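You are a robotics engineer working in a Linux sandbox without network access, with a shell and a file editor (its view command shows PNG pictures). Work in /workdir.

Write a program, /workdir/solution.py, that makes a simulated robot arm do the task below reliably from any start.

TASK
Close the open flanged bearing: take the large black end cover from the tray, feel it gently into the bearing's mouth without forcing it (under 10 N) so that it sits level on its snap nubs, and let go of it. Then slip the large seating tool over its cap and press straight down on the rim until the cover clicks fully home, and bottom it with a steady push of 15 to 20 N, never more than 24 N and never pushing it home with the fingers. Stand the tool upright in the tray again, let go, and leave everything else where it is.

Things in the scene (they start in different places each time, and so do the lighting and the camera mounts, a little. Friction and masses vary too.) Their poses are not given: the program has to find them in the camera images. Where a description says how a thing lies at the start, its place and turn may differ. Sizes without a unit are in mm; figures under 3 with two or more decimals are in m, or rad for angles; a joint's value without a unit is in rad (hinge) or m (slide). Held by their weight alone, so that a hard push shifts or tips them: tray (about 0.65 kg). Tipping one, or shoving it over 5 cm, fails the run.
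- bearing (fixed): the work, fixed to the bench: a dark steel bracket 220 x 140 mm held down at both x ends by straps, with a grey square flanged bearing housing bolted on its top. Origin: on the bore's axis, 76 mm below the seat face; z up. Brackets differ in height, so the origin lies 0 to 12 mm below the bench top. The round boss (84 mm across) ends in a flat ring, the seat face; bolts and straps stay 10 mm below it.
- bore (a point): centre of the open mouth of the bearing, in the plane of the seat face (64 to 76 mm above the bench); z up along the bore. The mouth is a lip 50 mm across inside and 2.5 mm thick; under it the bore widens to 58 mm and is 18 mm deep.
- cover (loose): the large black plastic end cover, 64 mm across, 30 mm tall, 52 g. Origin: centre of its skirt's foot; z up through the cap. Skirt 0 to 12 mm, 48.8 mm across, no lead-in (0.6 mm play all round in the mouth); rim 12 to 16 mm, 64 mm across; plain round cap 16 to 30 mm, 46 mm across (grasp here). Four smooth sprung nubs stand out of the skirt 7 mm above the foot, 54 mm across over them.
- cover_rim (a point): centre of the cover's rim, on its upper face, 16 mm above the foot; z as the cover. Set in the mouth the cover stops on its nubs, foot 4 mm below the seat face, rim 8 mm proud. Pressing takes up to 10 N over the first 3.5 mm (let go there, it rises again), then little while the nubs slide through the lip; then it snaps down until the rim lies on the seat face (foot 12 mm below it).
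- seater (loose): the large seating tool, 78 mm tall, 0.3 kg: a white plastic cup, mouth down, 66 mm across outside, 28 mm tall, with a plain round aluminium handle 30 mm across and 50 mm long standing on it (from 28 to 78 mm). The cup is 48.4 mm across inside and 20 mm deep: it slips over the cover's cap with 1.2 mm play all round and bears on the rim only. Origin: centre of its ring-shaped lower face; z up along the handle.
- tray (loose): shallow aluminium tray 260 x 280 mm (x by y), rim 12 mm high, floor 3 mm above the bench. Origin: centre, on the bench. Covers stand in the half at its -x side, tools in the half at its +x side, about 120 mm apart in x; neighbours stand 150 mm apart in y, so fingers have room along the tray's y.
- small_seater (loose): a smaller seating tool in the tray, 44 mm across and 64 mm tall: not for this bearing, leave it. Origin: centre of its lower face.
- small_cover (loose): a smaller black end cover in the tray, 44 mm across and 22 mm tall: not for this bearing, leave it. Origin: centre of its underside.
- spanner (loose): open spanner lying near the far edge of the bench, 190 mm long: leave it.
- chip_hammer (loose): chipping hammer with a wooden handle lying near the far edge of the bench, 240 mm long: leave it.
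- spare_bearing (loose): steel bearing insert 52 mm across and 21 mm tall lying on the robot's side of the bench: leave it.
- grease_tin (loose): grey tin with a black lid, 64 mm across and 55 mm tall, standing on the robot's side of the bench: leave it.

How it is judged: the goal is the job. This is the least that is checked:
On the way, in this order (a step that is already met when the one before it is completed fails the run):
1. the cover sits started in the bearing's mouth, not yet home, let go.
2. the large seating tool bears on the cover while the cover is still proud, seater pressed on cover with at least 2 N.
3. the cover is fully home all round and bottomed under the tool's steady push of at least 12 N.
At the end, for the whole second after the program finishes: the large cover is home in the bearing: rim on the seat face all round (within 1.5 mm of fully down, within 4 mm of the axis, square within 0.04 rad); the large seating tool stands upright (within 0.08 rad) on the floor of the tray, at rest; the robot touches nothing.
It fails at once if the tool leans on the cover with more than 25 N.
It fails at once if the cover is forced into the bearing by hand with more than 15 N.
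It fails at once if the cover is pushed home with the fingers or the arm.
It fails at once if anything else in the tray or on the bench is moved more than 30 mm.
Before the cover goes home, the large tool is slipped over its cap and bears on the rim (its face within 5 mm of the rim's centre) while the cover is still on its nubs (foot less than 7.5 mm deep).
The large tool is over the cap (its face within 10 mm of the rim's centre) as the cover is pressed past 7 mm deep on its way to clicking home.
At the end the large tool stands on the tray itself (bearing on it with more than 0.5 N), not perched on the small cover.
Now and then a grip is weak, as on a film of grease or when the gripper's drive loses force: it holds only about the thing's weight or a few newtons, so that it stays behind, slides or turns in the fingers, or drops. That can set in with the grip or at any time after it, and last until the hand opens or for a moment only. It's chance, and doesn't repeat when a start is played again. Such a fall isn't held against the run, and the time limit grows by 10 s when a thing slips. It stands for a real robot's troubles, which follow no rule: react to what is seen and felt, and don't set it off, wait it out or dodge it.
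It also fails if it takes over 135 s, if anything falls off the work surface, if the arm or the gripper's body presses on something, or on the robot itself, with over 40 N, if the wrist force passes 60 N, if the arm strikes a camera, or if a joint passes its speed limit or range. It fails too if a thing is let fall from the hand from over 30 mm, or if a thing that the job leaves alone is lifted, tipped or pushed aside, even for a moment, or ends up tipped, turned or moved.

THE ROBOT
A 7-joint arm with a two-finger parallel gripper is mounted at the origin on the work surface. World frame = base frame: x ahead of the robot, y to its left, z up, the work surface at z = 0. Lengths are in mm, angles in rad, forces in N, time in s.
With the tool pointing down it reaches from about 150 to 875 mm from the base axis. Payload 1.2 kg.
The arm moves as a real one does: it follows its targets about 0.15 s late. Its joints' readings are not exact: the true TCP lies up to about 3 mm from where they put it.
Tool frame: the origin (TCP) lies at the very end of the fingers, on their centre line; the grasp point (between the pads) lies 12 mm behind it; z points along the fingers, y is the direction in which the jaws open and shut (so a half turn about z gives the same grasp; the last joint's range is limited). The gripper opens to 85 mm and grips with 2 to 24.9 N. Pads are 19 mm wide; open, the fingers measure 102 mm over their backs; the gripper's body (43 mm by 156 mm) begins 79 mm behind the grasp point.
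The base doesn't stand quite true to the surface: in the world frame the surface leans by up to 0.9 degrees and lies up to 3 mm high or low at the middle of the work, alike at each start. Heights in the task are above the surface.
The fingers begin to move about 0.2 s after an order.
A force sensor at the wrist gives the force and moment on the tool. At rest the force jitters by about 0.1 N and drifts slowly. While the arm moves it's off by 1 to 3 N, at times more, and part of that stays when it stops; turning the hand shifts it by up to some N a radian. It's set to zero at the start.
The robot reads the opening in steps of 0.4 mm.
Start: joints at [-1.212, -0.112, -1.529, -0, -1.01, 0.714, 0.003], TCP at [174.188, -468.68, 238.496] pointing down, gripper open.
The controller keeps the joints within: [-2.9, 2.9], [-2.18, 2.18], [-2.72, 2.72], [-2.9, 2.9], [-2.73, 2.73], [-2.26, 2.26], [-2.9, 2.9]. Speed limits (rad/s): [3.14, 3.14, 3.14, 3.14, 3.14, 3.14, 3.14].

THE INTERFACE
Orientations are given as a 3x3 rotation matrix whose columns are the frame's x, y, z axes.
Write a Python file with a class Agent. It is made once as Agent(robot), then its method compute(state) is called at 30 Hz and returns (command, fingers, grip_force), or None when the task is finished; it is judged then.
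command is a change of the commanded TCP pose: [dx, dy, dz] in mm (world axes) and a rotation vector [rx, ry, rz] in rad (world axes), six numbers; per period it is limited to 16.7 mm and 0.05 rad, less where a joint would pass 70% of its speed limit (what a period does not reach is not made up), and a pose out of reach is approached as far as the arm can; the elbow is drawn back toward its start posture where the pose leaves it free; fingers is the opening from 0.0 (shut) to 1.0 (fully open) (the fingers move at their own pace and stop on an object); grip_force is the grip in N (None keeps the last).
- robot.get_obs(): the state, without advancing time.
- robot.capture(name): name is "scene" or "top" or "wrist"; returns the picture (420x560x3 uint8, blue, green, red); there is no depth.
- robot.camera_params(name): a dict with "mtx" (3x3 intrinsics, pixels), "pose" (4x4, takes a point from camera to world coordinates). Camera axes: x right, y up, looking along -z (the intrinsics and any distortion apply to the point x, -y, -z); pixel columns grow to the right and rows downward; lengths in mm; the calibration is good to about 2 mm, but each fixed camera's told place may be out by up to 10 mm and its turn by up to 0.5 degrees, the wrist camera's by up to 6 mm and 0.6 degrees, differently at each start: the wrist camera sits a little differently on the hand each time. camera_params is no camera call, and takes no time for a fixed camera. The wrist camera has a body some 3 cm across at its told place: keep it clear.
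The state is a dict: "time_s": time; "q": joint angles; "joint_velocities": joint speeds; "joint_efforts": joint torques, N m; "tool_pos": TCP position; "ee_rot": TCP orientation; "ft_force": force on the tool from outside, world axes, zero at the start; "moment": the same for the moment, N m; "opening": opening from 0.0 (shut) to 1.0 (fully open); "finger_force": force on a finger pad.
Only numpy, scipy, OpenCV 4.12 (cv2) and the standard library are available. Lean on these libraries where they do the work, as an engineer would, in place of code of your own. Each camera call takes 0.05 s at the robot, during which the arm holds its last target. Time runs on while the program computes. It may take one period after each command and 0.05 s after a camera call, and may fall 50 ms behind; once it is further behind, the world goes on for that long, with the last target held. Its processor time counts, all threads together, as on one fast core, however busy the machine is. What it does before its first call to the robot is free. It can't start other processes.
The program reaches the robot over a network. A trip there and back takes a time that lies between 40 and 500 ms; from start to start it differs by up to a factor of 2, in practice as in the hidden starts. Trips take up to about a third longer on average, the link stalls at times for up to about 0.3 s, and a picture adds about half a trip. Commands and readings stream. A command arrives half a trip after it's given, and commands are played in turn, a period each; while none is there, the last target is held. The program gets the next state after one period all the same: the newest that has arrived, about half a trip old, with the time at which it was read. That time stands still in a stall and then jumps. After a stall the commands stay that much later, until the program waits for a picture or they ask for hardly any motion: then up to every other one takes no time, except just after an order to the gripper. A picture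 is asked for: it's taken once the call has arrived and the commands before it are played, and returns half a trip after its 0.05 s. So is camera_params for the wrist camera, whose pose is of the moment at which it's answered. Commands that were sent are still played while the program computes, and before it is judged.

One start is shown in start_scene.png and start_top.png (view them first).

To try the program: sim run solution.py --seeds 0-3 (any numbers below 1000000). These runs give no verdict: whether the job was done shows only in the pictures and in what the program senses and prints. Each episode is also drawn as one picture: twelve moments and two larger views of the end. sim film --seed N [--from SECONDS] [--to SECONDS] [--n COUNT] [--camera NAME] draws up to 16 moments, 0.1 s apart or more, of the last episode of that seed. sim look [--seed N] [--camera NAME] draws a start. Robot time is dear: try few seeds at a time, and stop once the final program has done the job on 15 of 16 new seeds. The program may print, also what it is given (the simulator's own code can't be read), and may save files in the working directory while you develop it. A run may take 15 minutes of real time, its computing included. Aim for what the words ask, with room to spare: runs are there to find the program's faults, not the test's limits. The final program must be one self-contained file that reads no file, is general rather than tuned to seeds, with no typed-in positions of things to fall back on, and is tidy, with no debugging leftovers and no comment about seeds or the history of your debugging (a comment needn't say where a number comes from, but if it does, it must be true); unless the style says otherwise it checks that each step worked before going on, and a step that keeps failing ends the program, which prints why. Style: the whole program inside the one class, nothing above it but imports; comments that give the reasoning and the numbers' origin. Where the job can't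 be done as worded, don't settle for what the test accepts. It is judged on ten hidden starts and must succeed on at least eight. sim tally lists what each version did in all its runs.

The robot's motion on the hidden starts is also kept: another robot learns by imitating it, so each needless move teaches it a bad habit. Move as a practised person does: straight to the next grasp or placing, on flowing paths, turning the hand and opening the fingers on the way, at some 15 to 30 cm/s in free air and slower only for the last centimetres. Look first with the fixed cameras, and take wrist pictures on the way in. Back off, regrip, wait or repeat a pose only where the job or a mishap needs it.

View /workdir/start_scene.png

View /workdir/start_top.png

```bash
cd /workdir; ls -la; sim --help; sim run --help; sim look --help; sim film --help; nproc; python3 -V
```

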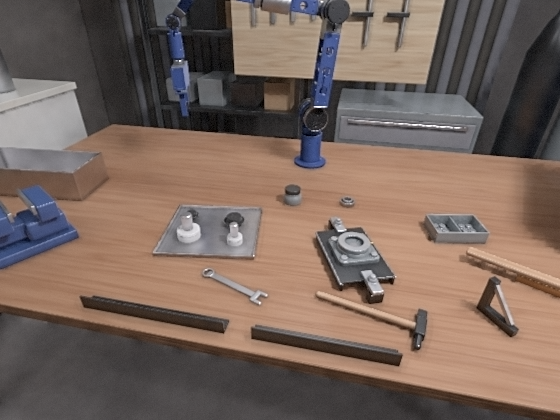

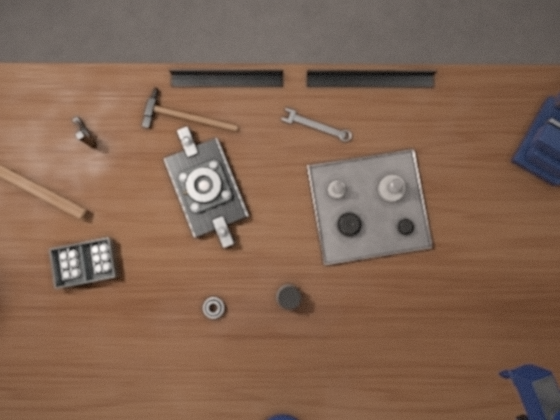

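```text
total 620
drwxr-xr-x  3 agent agent   4096 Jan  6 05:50 .
drwxr-xr-x 23 root  root    4096 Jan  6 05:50 ..
drwxr-xr-x  2 agent agent   4096 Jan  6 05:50 pics
-rw-r--r--  1 agent agent 320257 Jan  1  1970 start_scene.png
-rw-r--r--  1 agent agent 296269 Jan  1  1970 start_top.png
usage: sim [-h] {run,look,film,tally} ...

positional arguments:
  {run,look,film,tally}

options:
  -h, --help            show this help message and exit
usage: sim run [-h] [--seeds SEEDS] [--film] program

positional arguments:
  program

options:
  -h, --help     show this help message and exit
  --seeds SEEDS
  --film
usage: sim look [-h] [--seed SEED] [--camera CAMERA]

options:
  -h, --help       show this help message and exit
  --seed SEED
  --camera CAMERA
usage: sim film [-h] [--seed SEED] [--from START] [--to STOP] [--n N]
                [--camera CAMERA]

options:
  -h, --help       show this help message and exit
  --seed SEED
  --from START
  --to STOP
  --n N
  --camera CAMERA
4
Python 3.13.15
```

```bash
cd /workdir; for s in 1 2 3; do sim look --seed $s --camera top; sim look --seed $s --camera scene; done; sim look --seed 1 --camera wrist; ls -la pics; sim tally
```

```text
picture: /workdir/pics/look_1.png
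picture: /workdir/pics/look_2.png
picture: /workdir/pics/look_3.png
picture: /workdir/pics/look_4.png
picture: /workdir/pics/look_5.png
picture: /workdir/pics/look_6.png
picture: /workdir/pics/look_7.png
total 2132
drwxr-xr-x 2 agent agent   4096 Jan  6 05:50 .
drwxr-xr-x 3 agent agent   4096 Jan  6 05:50 ..
-rw-r--r-- 1 agent agent 295816 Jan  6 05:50 look_1.png
-rw-r--r-- 1 agent agent 316047 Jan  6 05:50 look_2.png
-rw-r--r-- 1 agent agent 298936 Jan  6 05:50 look_3.png
-rw-r--r-- 1 agent agent 324406 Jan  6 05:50 look_4.png
-rw-r--r-- 1 agent agent 296575 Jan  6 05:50 look_5.png
-rw-r--r-- 1 agent agent 316273 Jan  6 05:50 look_6.png
-rw-r--r-- 1 agent agent 307991 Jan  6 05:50 look_7.png
no runs yet
```

```bash
cd /workdir; python3 -c "
import cv2,numpy as np
I=[cv2.imread(f'pics/look_{i}.png') for i in range(1,8)]
print([i.shape for i in I])
cv2.imwrite('m.png',np.vstack([np.hstack(I[0:6:2]),np.hstack(I[1:6:2])]))
"; python3 -c "import scipy,cv2;print(scipy.__version__,cv2.__version__)"
```

View /workdir/m.png

View /workdir/pics/look_7.png

```text
[(420, 560, 3), (420, 560, 3), (420, 560, 3), (420, 560, 3), (420, 560, 3), (420, 560, 3), (420, 560, 3)]
1.16.1 4.12.0
```

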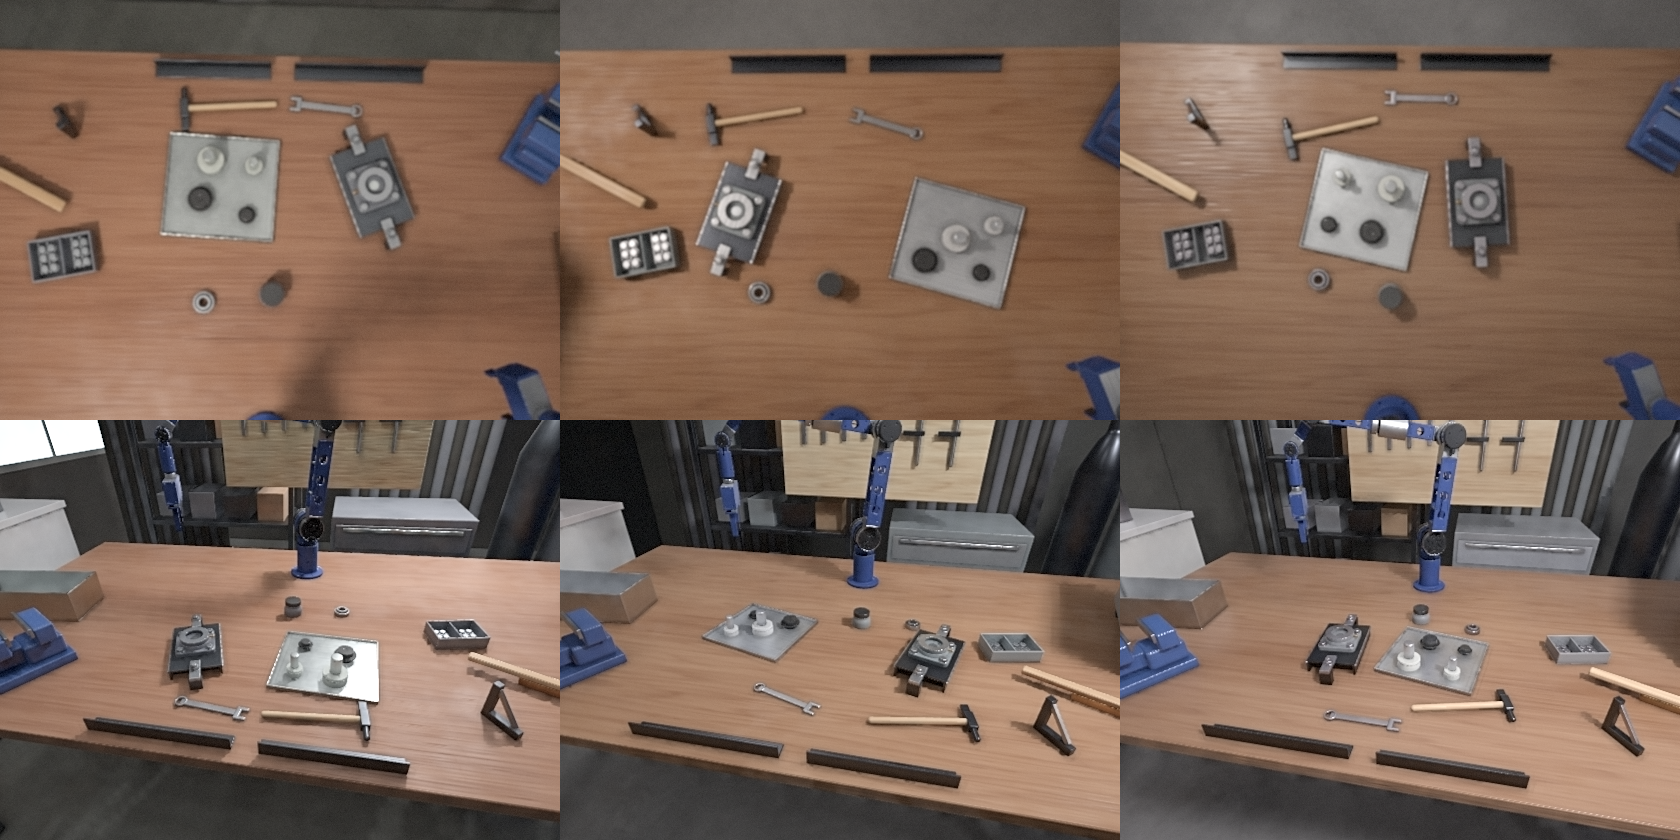

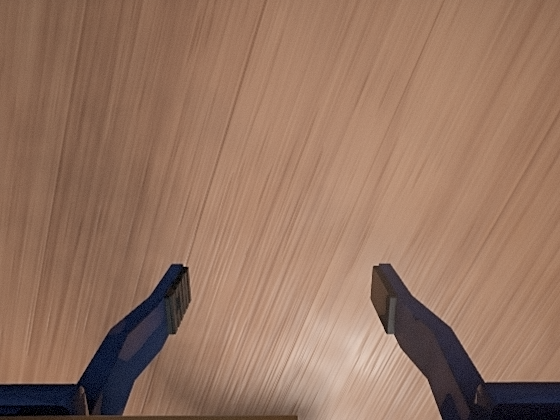

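```bash
cd /workdir; mkdir -p d; cat > probe.py <<'E'
import numpy as np, cv2, pickle, time
class Agent:
    def __init__(s, robot):
        s.r=robot; np.set_printoptions(precision=4,suppress=True)
        o=robot.get_obs(); print(o)
        D={'obs':o}
        for n in ('top','scene','wrist'):
            p=robot.camera_params(n); print(n,p, robot.get_obs()['time_s'])
            D[n]=(robot.capture(n),p); print(robot.get_obs()['time_s'])
        pickle.dump(D,open(f'd/probe_{int(time.time()*1000)}.pkl','wb'))
        s.k=0
    def compute(s,st):
        s.k+=1
        print(s.k,st['time_s'],st['tool_pos'],st['ft_force'],st['opening'])
        if s.k>25: return None
        return [0,0,2.0 if s.k<5 else 0,0,0,0],1.0,10
E
sim run probe.py --seeds 1; ls d pics
```

```text
seed 1: ran (4.42 s)
  peaks (forces smoothed over 0.04 s; joint_speed as a share of its limit): {'wrist_N': 0.21, 'joint_speed': 0.03}
  printed:
    {'time_s': 0.0, 'q': array([-1.2148, -0.1079, -1.5294,  0.0028, -1.0157,  0.7112,  0.0034]), 'joint_velocities': array([-0.0019, -0.0003,  0.002 , -0.0012, -0.0038,  0.0033,  0.0003]), 'joint_efforts': array([  0.0549, -12.9313,  18.0091,  -0.2367,   1.2458,   0.0667,
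             0.0094]), 'tool_pos': array([ 173.405 , -467.4494,  236.1886]), 'ee_rot': array([[-0.3457,  0.9383,  0.0003],
           [ 0.9383,  0.3457,  0.0073],
           [ 0.0068,  0.0028, -1.    ]]), 'ft_force': array([0., 0., 0.]), 'moment': array([ 0.0023, -0.0052,  0.0015]), 'finger_force': 0.0, 'opening': 1.0007090522335145}
    top {'mtx': array([[511.3561,   0.    , 281.9837],
           [  0.    , 511.3561, 209.9614],
           [  0.    ,   0.    ,   1.    ]]), 'pose': array([[   0.0144,    0.9942,   -0.1062,  420.5778],
           [  -0.9994,    0.0176,    0.0292,   15.491 ],
           [   0.0309,    0.1057,    0.9939, 1284.5324],
           [   0.    ,    0.    ,    0.    ,    1.    ]])} 0.0
    0.4167
    scene {'mtx': array([[343.3255,   0.    , 277.792 ],
           [  0.    , 343.3255, 212.782 ],
           [  0.    ,   0.    ,   1.    ]]), 'pose': array([[  -0.1786,   -0.5472,    0.8177, 1392.3385],
           [   0.9836,   -0.0779,    0.1627,  138.3597],
           [  -0.0253,    0.8333,    0.5522,  599.5865],
           [   0.    ,    0.    ,    0.    ,    1.    ]])} 0.4167
    0.975
    wrist {'mtx': array([[356.1351,   0.    , 281.257 ],
           [  0.    , 356.1351, 209.0017],
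           [  0.    ,   0.    ,   1.    ]]), 'pose': array([[  -0.9385,    0.3308,    0.0992,  204.2152],
           [  -0.3453,   -0.8969,   -0.2762, -539.9227],
           [  -0.0024,   -0.2935,    0.956 ,  387.4111],
           [   0.    ,    0.    ,    0.    ,    1.    ]])} 1.3333
    1.9167
    1 1.9167 [ 173.4105 -467.4766  236.1916] [-0.1238  0.0476 -0.0794] 1.0007090522335145
    2 1.9417 [ 173.3985 -467.4627  236.1844] [0.1282 0.0674 0.0074] 1.0007090522335145
    3 1.975 [ 173.4079 -467.4706  236.2034] [-0.0192 -0.0508  0.0012] 1.0007090522335145
    4 2.0 [ 173.4008 -467.4759  236.194 ] [-0.0079 -0.0106  0.0063] 1.0007090522335145
    5 2.0417 [ 173.4185 -467.4729  236.1984] [-0.0411  0.1146  0.0486] 1.0007090522335145
    6 2.075 [ 173.3976 -467.4735  236.1939] [ 0.0041  0.0148 -0.0125] 1.0007090522335145
    7 2.1083 [ 173.4108 -467.4756  236.1991] [-0.0826  0.1919 -0.0796] 1.0007090522335145
    8 2.1417 [ 173.4088 -467.4719  236.1958] [-0.0181  0.2135  0.0756] 1.0007090522335145
    9 2.175 [ 173.3981 -467.4717  236.1874] [0.0168 0.1585 0.1281] 1.0007090522335145
    10 2.2167 [ 173.4117 -467.4761  236.1997] [-0.0478 -0.1041 -0.0305] 1.0007090522335145
    11 2.2417 [ 173.412  -467.4639  236.1876] [ 0.0561 -0.0167  0.0842] 1.0007090522335145
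    12 2.275 [ 173.4061 -467.4626  236.1866] [0.0572 0.0402 0.0722] 1.0007090522335145
    13 2.3083 [ 173.3989 -467.4697  236.1951] [0.0803 0.0601 0.0083] 1.0007090522335145
    14 2.3417 [ 173.4066 -467.4765  236.3693] [-0.1462  0.2424 -0.1172] 1.0007090522335145
    15 2.375 [ 173.4302 -467.4951  236.9078] [0.0548 0.2111 0.076 ] 1.0007090522335145
    16 2.4 [ 173.3968 -467.5024  237.5185] [ 0.1711 -0.2313  0.3885] 1.0007090522335145
    17 2.45 [ 173.2736 -467.7652  239.2227] [-0.114  -0.4741 -0.041 ] 1.0007090522335145
    18 2.4833 [ 173.26   -468.0541  240.6799] [ 0.3973  0.2192 -0.4916] 1.0007090522335145
    19 2.5 [ 173.3163 -468.2393  241.4045] [0.4114 0.4909 0.1455] 1.0007090522335145
    20 2.525 [ 173.409  -468.4867  242.3739] [-0.2348  0.5054  0.6755] 1.0007090522335145
    21 2.575 [ 173.4913 -468.5708  243.8044] [ 0.1351  0.5494 -0.1298] 1.0007090522335145
    22 2.6167 [ 173.5731 -468.5748  244.5503] [0.2703 0.2303 0.5653] 1.0007090522335145
    23 2.6417 [ 173.6545 -468.6208  244.8695] [0.2666 0.2321 0.1709] 1.0007090522335145
    24 2.6833 [ 173.7596 -468.6288  245.2418] [ 0.118  -0.1876  0.1448] 1.0007090522335145
    25 2.7 [ 173.7938 -468.5992  245.3676] [ 0.0055 -0.1432  0.1562] 1.0007090522335145
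    26 2.7417 [ 173.8693 -468.553   245.5822] [-0.1357 -0.1058  0.1572] 1.0007090522335145
seed 1 drawn, picture: /workdir/pics/film_1_1.png
1 run
d:
probe_1799214680264.pkl

pics:
film_1_1.png
look_1.png
look_2.png
look_3.png
look_4.png
look_5.png
look_6.png
look_7.png
```

```bash
cd /workdir; mkdir -p top; for s in $(seq 0 23); do f=$(sim look --seed $s --camera top | awk '{print $2}'); cp $f top/$s.png; done; python3 -c "
import cv2,numpy as np
I=[cv2.imread(f'top/{i}.png')[60:360,40:520] for i in range(24)]
for k in range(2):
  cv2.imwrite(f'm{k}.png',np.vstack([np.hstack(I[k*12+r*4:k*12+r*4+4]) for r in range(3)]))
"
```

View /workdir/m0.png

View /workdir/m1.png

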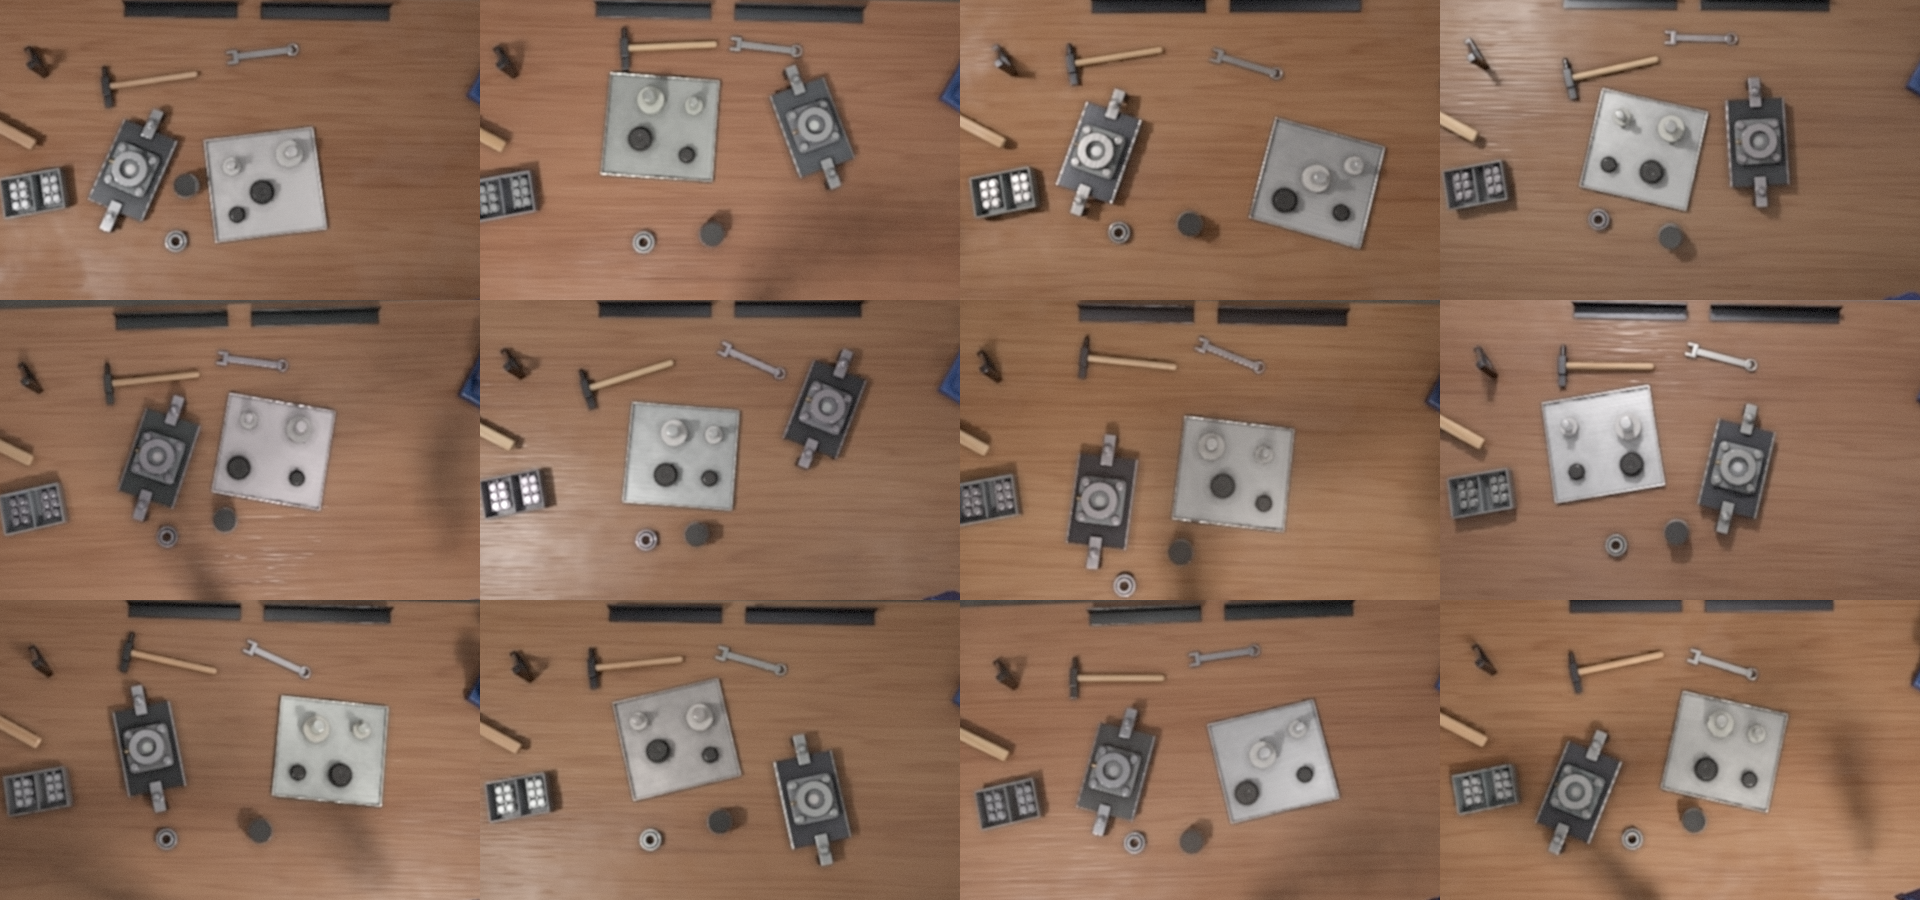

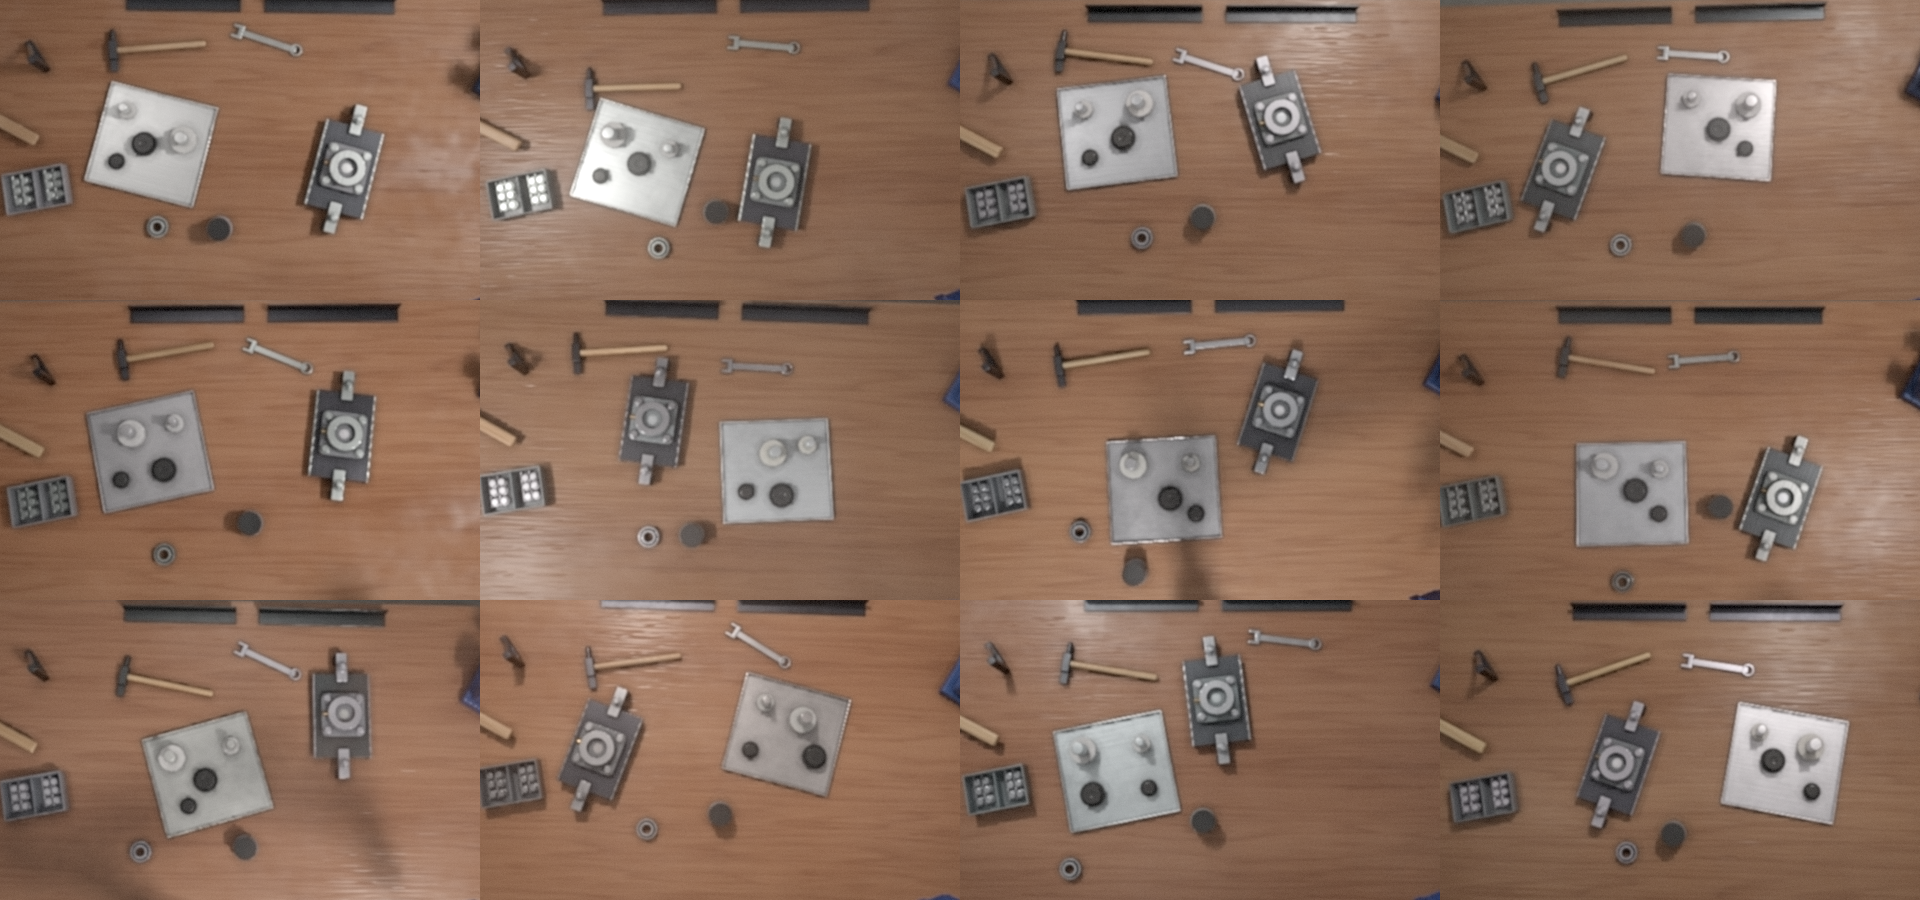

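```bash
cd /workdir; cat > topdev.py <<'E'
import numpy as np, cv2, pickle, glob, time
from scipy.spatial.transform import Rotation as Rot
D=pickle.load(open(sorted(glob.glob('d/probe_*'))[0],'rb'))
cam=D['top'][1]
def project(K,T,P):
    c=(P-T[:3,3])@T[:3,:3]
    return np.stack([K[0,2]+K[0,0]*c[...,0]/-c[...,2],K[1,2]+K[1,1]*c[...,1]/c[...,2]],-1)
def plan_view(img,K,T,centre,half,step):
    n=(2*np.round(np.array(half)/step)+1).astype(int)
    org=np.array(centre[:2])-(n-1)/2*step
    src=np.float32([[0,0],[n[0],0],[0,n[1]],n])
    P=np.c_[org+src*step,np.full(4,centre[2])]
    H=cv2.getPerspectiveTransform(src,np.float32(project(K,T,P)))
    return cv2.warpPerspective(img,H,tuple(n),flags=cv2.INTER_LINEAR|cv2.WARP_INVERSE_MAP,borderMode=cv2.BORDER_REPLICATE),org
def rect(mask,size,step):
    best=(-9,)
    n=int(np.hypot(*size)/2/step)+6
    x,y=np.meshgrid(*[np.arange(-n,n+1)*step]*2)
    for a in np.radians(np.arange(-45,46,3)):
        d=np.maximum(abs(x*np.cos(a)+y*np.sin(a))-size[0]/2,abs(y*np.cos(a)-x*np.sin(a))-size[1]/2)
        i=np.clip(.5-d/step,0,1); o=np.clip(.5-(d-15)/step,0,1)-i
        s=cv2.filter2D(mask,-1,np.float32(i/i.sum()-o/o.sum()),borderType=cv2.BORDER_CONSTANT)
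        _,v,_,loc=cv2.minMaxLoc(s)
        if v>best[0]: best=(v,np.array(loc),a)
    return best
def ring(g,r,step,signed=0):
    gx,gy=cv2.Sobel(g,cv2.CV_32F,1,0)/8,cv2.Sobel(g,cv2.CV_32F,0,1)/8
    m=np.hypot(gx,gy); soft=0.01
    n=int(r/step)+3
    x,y=np.meshgrid(*[np.arange(-n,n+1.)]*2); rr=np.hypot(x,y)+1e-9
    w=np.clip(1-abs(rr-r/step),0,1); w/=w.sum()
    f=lambda a,k:cv2.filter2D(a,-1,np.float32(k),borderType=cv2.BORDER_CONSTANT)
    if signed:
        q=np.sqrt(m*m+soft**2)
        return signed*(f(gx/q,w*x/rr)+f(gy/q,w*y/rr))
    q=m*m+soft**2
    return f((gx*gx-gy*gy)/q,w*(x*x-y*y)/rr**2)+f(2*gx*gy/q,w*2*x*y/rr**2)
out=[]
for s in range(24):
    img=cv2.imread(f'top/{s}.png'); K,T=cam['mtx'],cam['pose']
    t=time.process_time()
    st=5
    v,org=plan_view(cv2.GaussianBlur(img,(0,0),.8).astype(np.float32),K,T,(500,0,15),(375,600),st)
    lum=v.mean(2); ch=(v[...,2]-v[...,0])/(lum+10)
    grey=np.clip(2-ch/(.3*np.median(ch)),0,1)
    L=np.median(lum)
    sc,loc,a=rect(np.float32(grey*np.clip(lum/L*4-2.4,0,1)),(260,280),st)
    tray=org+loc*st
    xx,yy=np.meshgrid(org[0]+np.arange(v.shape[1])*st,org[1]+np.arange(v.shape[0])*st)
    def intray(xx,yy,m): 
        x=xx-tray[0];y=yy-tray[1]
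        return (abs(x*np.cos(a)+y*np.sin(a))<130-m)&(abs(y*np.cos(a)-x*np.sin(a))<140-m)
    sc2,loc,a2=rect(np.float32(grey*~intray(xx,yy,-8)),(225,145),st)
    br=org+loc*st
    g=np.log(img.astype(np.float32).mean(2)+20)
    def peak(S,org,st,m=None):
        if m is not None:
            xx,yy=np.meshgrid(org[0]+np.arange(S.shape[1])*st,org[1]+np.arange(S.shape[0])*st)
            S=np.where(m(xx,yy),S,-9)
        _,vv,_,loc=cv2.minMaxLoc(np.float32(S)); return org+np.array(loc)*st,vv
    w,o=plan_view(g,K,T,(*br,70),(85,85),1.5)
    bore,sb=peak(ring(w,42,1.5,-1)+ring(w,25,1.5,1),o,1.5)
    w,o=plan_view(g,K,T,(*tray,18),(190,190),1.5)
    x,y=np.meshgrid(*[np.arange(-26,27)*1.5]*2); rr=np.hypot(x,y); k=(rr>33)*(rr<39); k=k/k.sum()-(rr<30)/(rr<30).sum()
    cov,scv=peak(cv2.filter2D(w,-1,np.float32(k)),o,1.5,lambda x,y:intray(x,y,20))
    w,o=plan_view(g,K,T,(*tray,25),(190,190),1.5)
    S=np.maximum(ring(w,33,1.5,-1),0)+np.maximum(ring(w,33,1.5),0)
    light=cv2.blur(w,(25,25))>np.median(w[80:170,80:170])-.3
    m=lambda x,y:intray(x,y,25)&light
    tool,stl=peak(S,o,1.5,m)
    _,s2=peak(S,o,1.5,lambda x,y:m(x,y)&(np.hypot(x-tool[0],y-tool[1])>30))
    print(s,'%.2f %.2f %.2f %.2f tool %.2f %.2f'%(sc,sc2,sb,scv,stl,s2),tray,round(a,2),bore,bore-br,'%.2f'%(time.process_time()-t))
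    for p,z,r,c in((bore,70,42,(0,255,0)),(cov,18,32,(0,0,255)),(tool,25,33,(255,0,0)),(tray,10,5,(0,255,255))):
        u=project(K,T,np.array([*p,z])); cv2.circle(img,tuple(np.int32(u.round())),int(r/2.4)+3,c,1)
    out.append(img[90:330,80:500])
cv2.imwrite('m.png',np.vstack([np.hstack(out[r*4:r*4+4]) for r in range(6)]))
E
python3 topdev.py
```

View /workdir/m.png

```text
0 0.88 0.81 1.95 0.71 tool 1.59 0.86 [475. -80.] 0.16 [501.5 247. ] [ 1.5 -3. ] 1.18
1 0.86 0.79 1.98 0.50 tool 1.87 0.85 [615. 135.] -0.05 [ 617.  -243.5] [-3.   1.5] 1.23
2 0.72 0.79 1.98 0.59 tool 1.85 1.09 [ 480. -315.] -0.26 [545.  233.5] [ 0.  -1.5] 1.15
3 0.91 0.80 1.96 0.60 tool 1.83 0.97 [560.  75.] -0.21 [ 577. -204.] [-3.  6.] 1.19
4 0.90 0.82 1.94 0.73 tool 0.96 0.91 [ 555. -100.] -0.16 [532. 182.] [-3. -3.] 1.19
5 0.91 0.84 1.92 0.63 tool 1.86 1.02 [540.  80.] -0.05 [ 662.  -275.5] [-3.   4.5] 1.14
6 0.87 0.82 1.97 0.50 tool 1.70 0.85 [ 500. -100.] -0.1 [427. 220.] [-3.  0.] 1.14
7 0.89 0.77 1.96 0.63 tool 0.97 0.82 [570. 175.] 0.16 [ 513.5 -154. ] [-1.5  6. ] 1.14
8 0.90 0.83 1.98 0.69 tool 1.52 1.04 [ 560. -245.] -0.1 [555. 207.] [ 0. -3.] 1.13
9 0.89 0.74 1.98 0.60 tool 1.90 0.87 [585.  95.] 0.26 [ 438.5 -240.5] [-1.5  4.5] 1.15
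10 0.89 0.84 1.90 0.53 tool 1.70 1.05 [ 535. -200.] 0.26 [498.5 191.5] [-1.5  1.5] 1.12
11 0.90 0.83 1.96 0.65 tool 1.70 1.22 [ 555. -130.] -0.21 [448.5 230. ] [-1.5  0. ] 1.16
12 0.89 0.71 1.98 0.70 tool 1.33 1.06 [570. 205.] -0.21 [ 513.5 -274. ] [-1.5  6. ] 1.20
13 0.87 0.77 1.98 0.49 tool 0.90 0.82 [525. 190.] -0.26 [ 477.  -150.5] [-3.   4.5] 1.22
14 0.89 0.66 1.99 0.58 tool 1.75 1.09 [600. 195.] 0.16 [ 635.5 -212. ] [-4.5  3. ] 1.34
15 0.91 0.84 1.97 0.49 tool 0.88 0.86 [ 620. -115.] -0.05 [503.5 270. ] [-1.5  0. ] 1.18
16 0.88 0.72 1.97 0.63 tool 1.88 0.87 [550. 210.] 0.21 [ 595.5 -269. ] [-4.5  6. ] 1.14
17 0.91 0.83 1.80 0.51 tool 1.80 0.88 [ 510. -155.] 0.05 [622.  148.5] [-3.  -1.5] 1.19
18 0.87 0.81 1.97 0.59 tool 1.89 0.78 [460.  70.] 0.1 [ 652.5 -208.5] [-7.5  1.5] 1.11
19 0.90 0.76 1.98 0.55 tool 1.65 0.78 [450. 100.] 0.05 [ 442. -264.] [-3.  6.] 1.12
20 0.88 0.85 1.93 0.67 tool 1.88 0.90 [495.  65.] 0.31 [ 645.5 -267. ] [-4.5  3. ] 1.13
21 0.88 0.84 1.92 0.55 tool 1.89 0.94 [ 600. -180.] -0.26 [550.5 277. ] [-4.5 -3. ] 1.15
22 0.88 0.76 1.97 0.64 tool 0.94 0.92 [500. 190.] 0.21 [680.5 -52. ] [-4.5  3. ] 1.15
23 0.71 0.85 1.98 0.77 tool 0.88 0.86 [ 530. -280.] -0.16 [518.5 136.5] [-1.5  1.5] 1.13
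```

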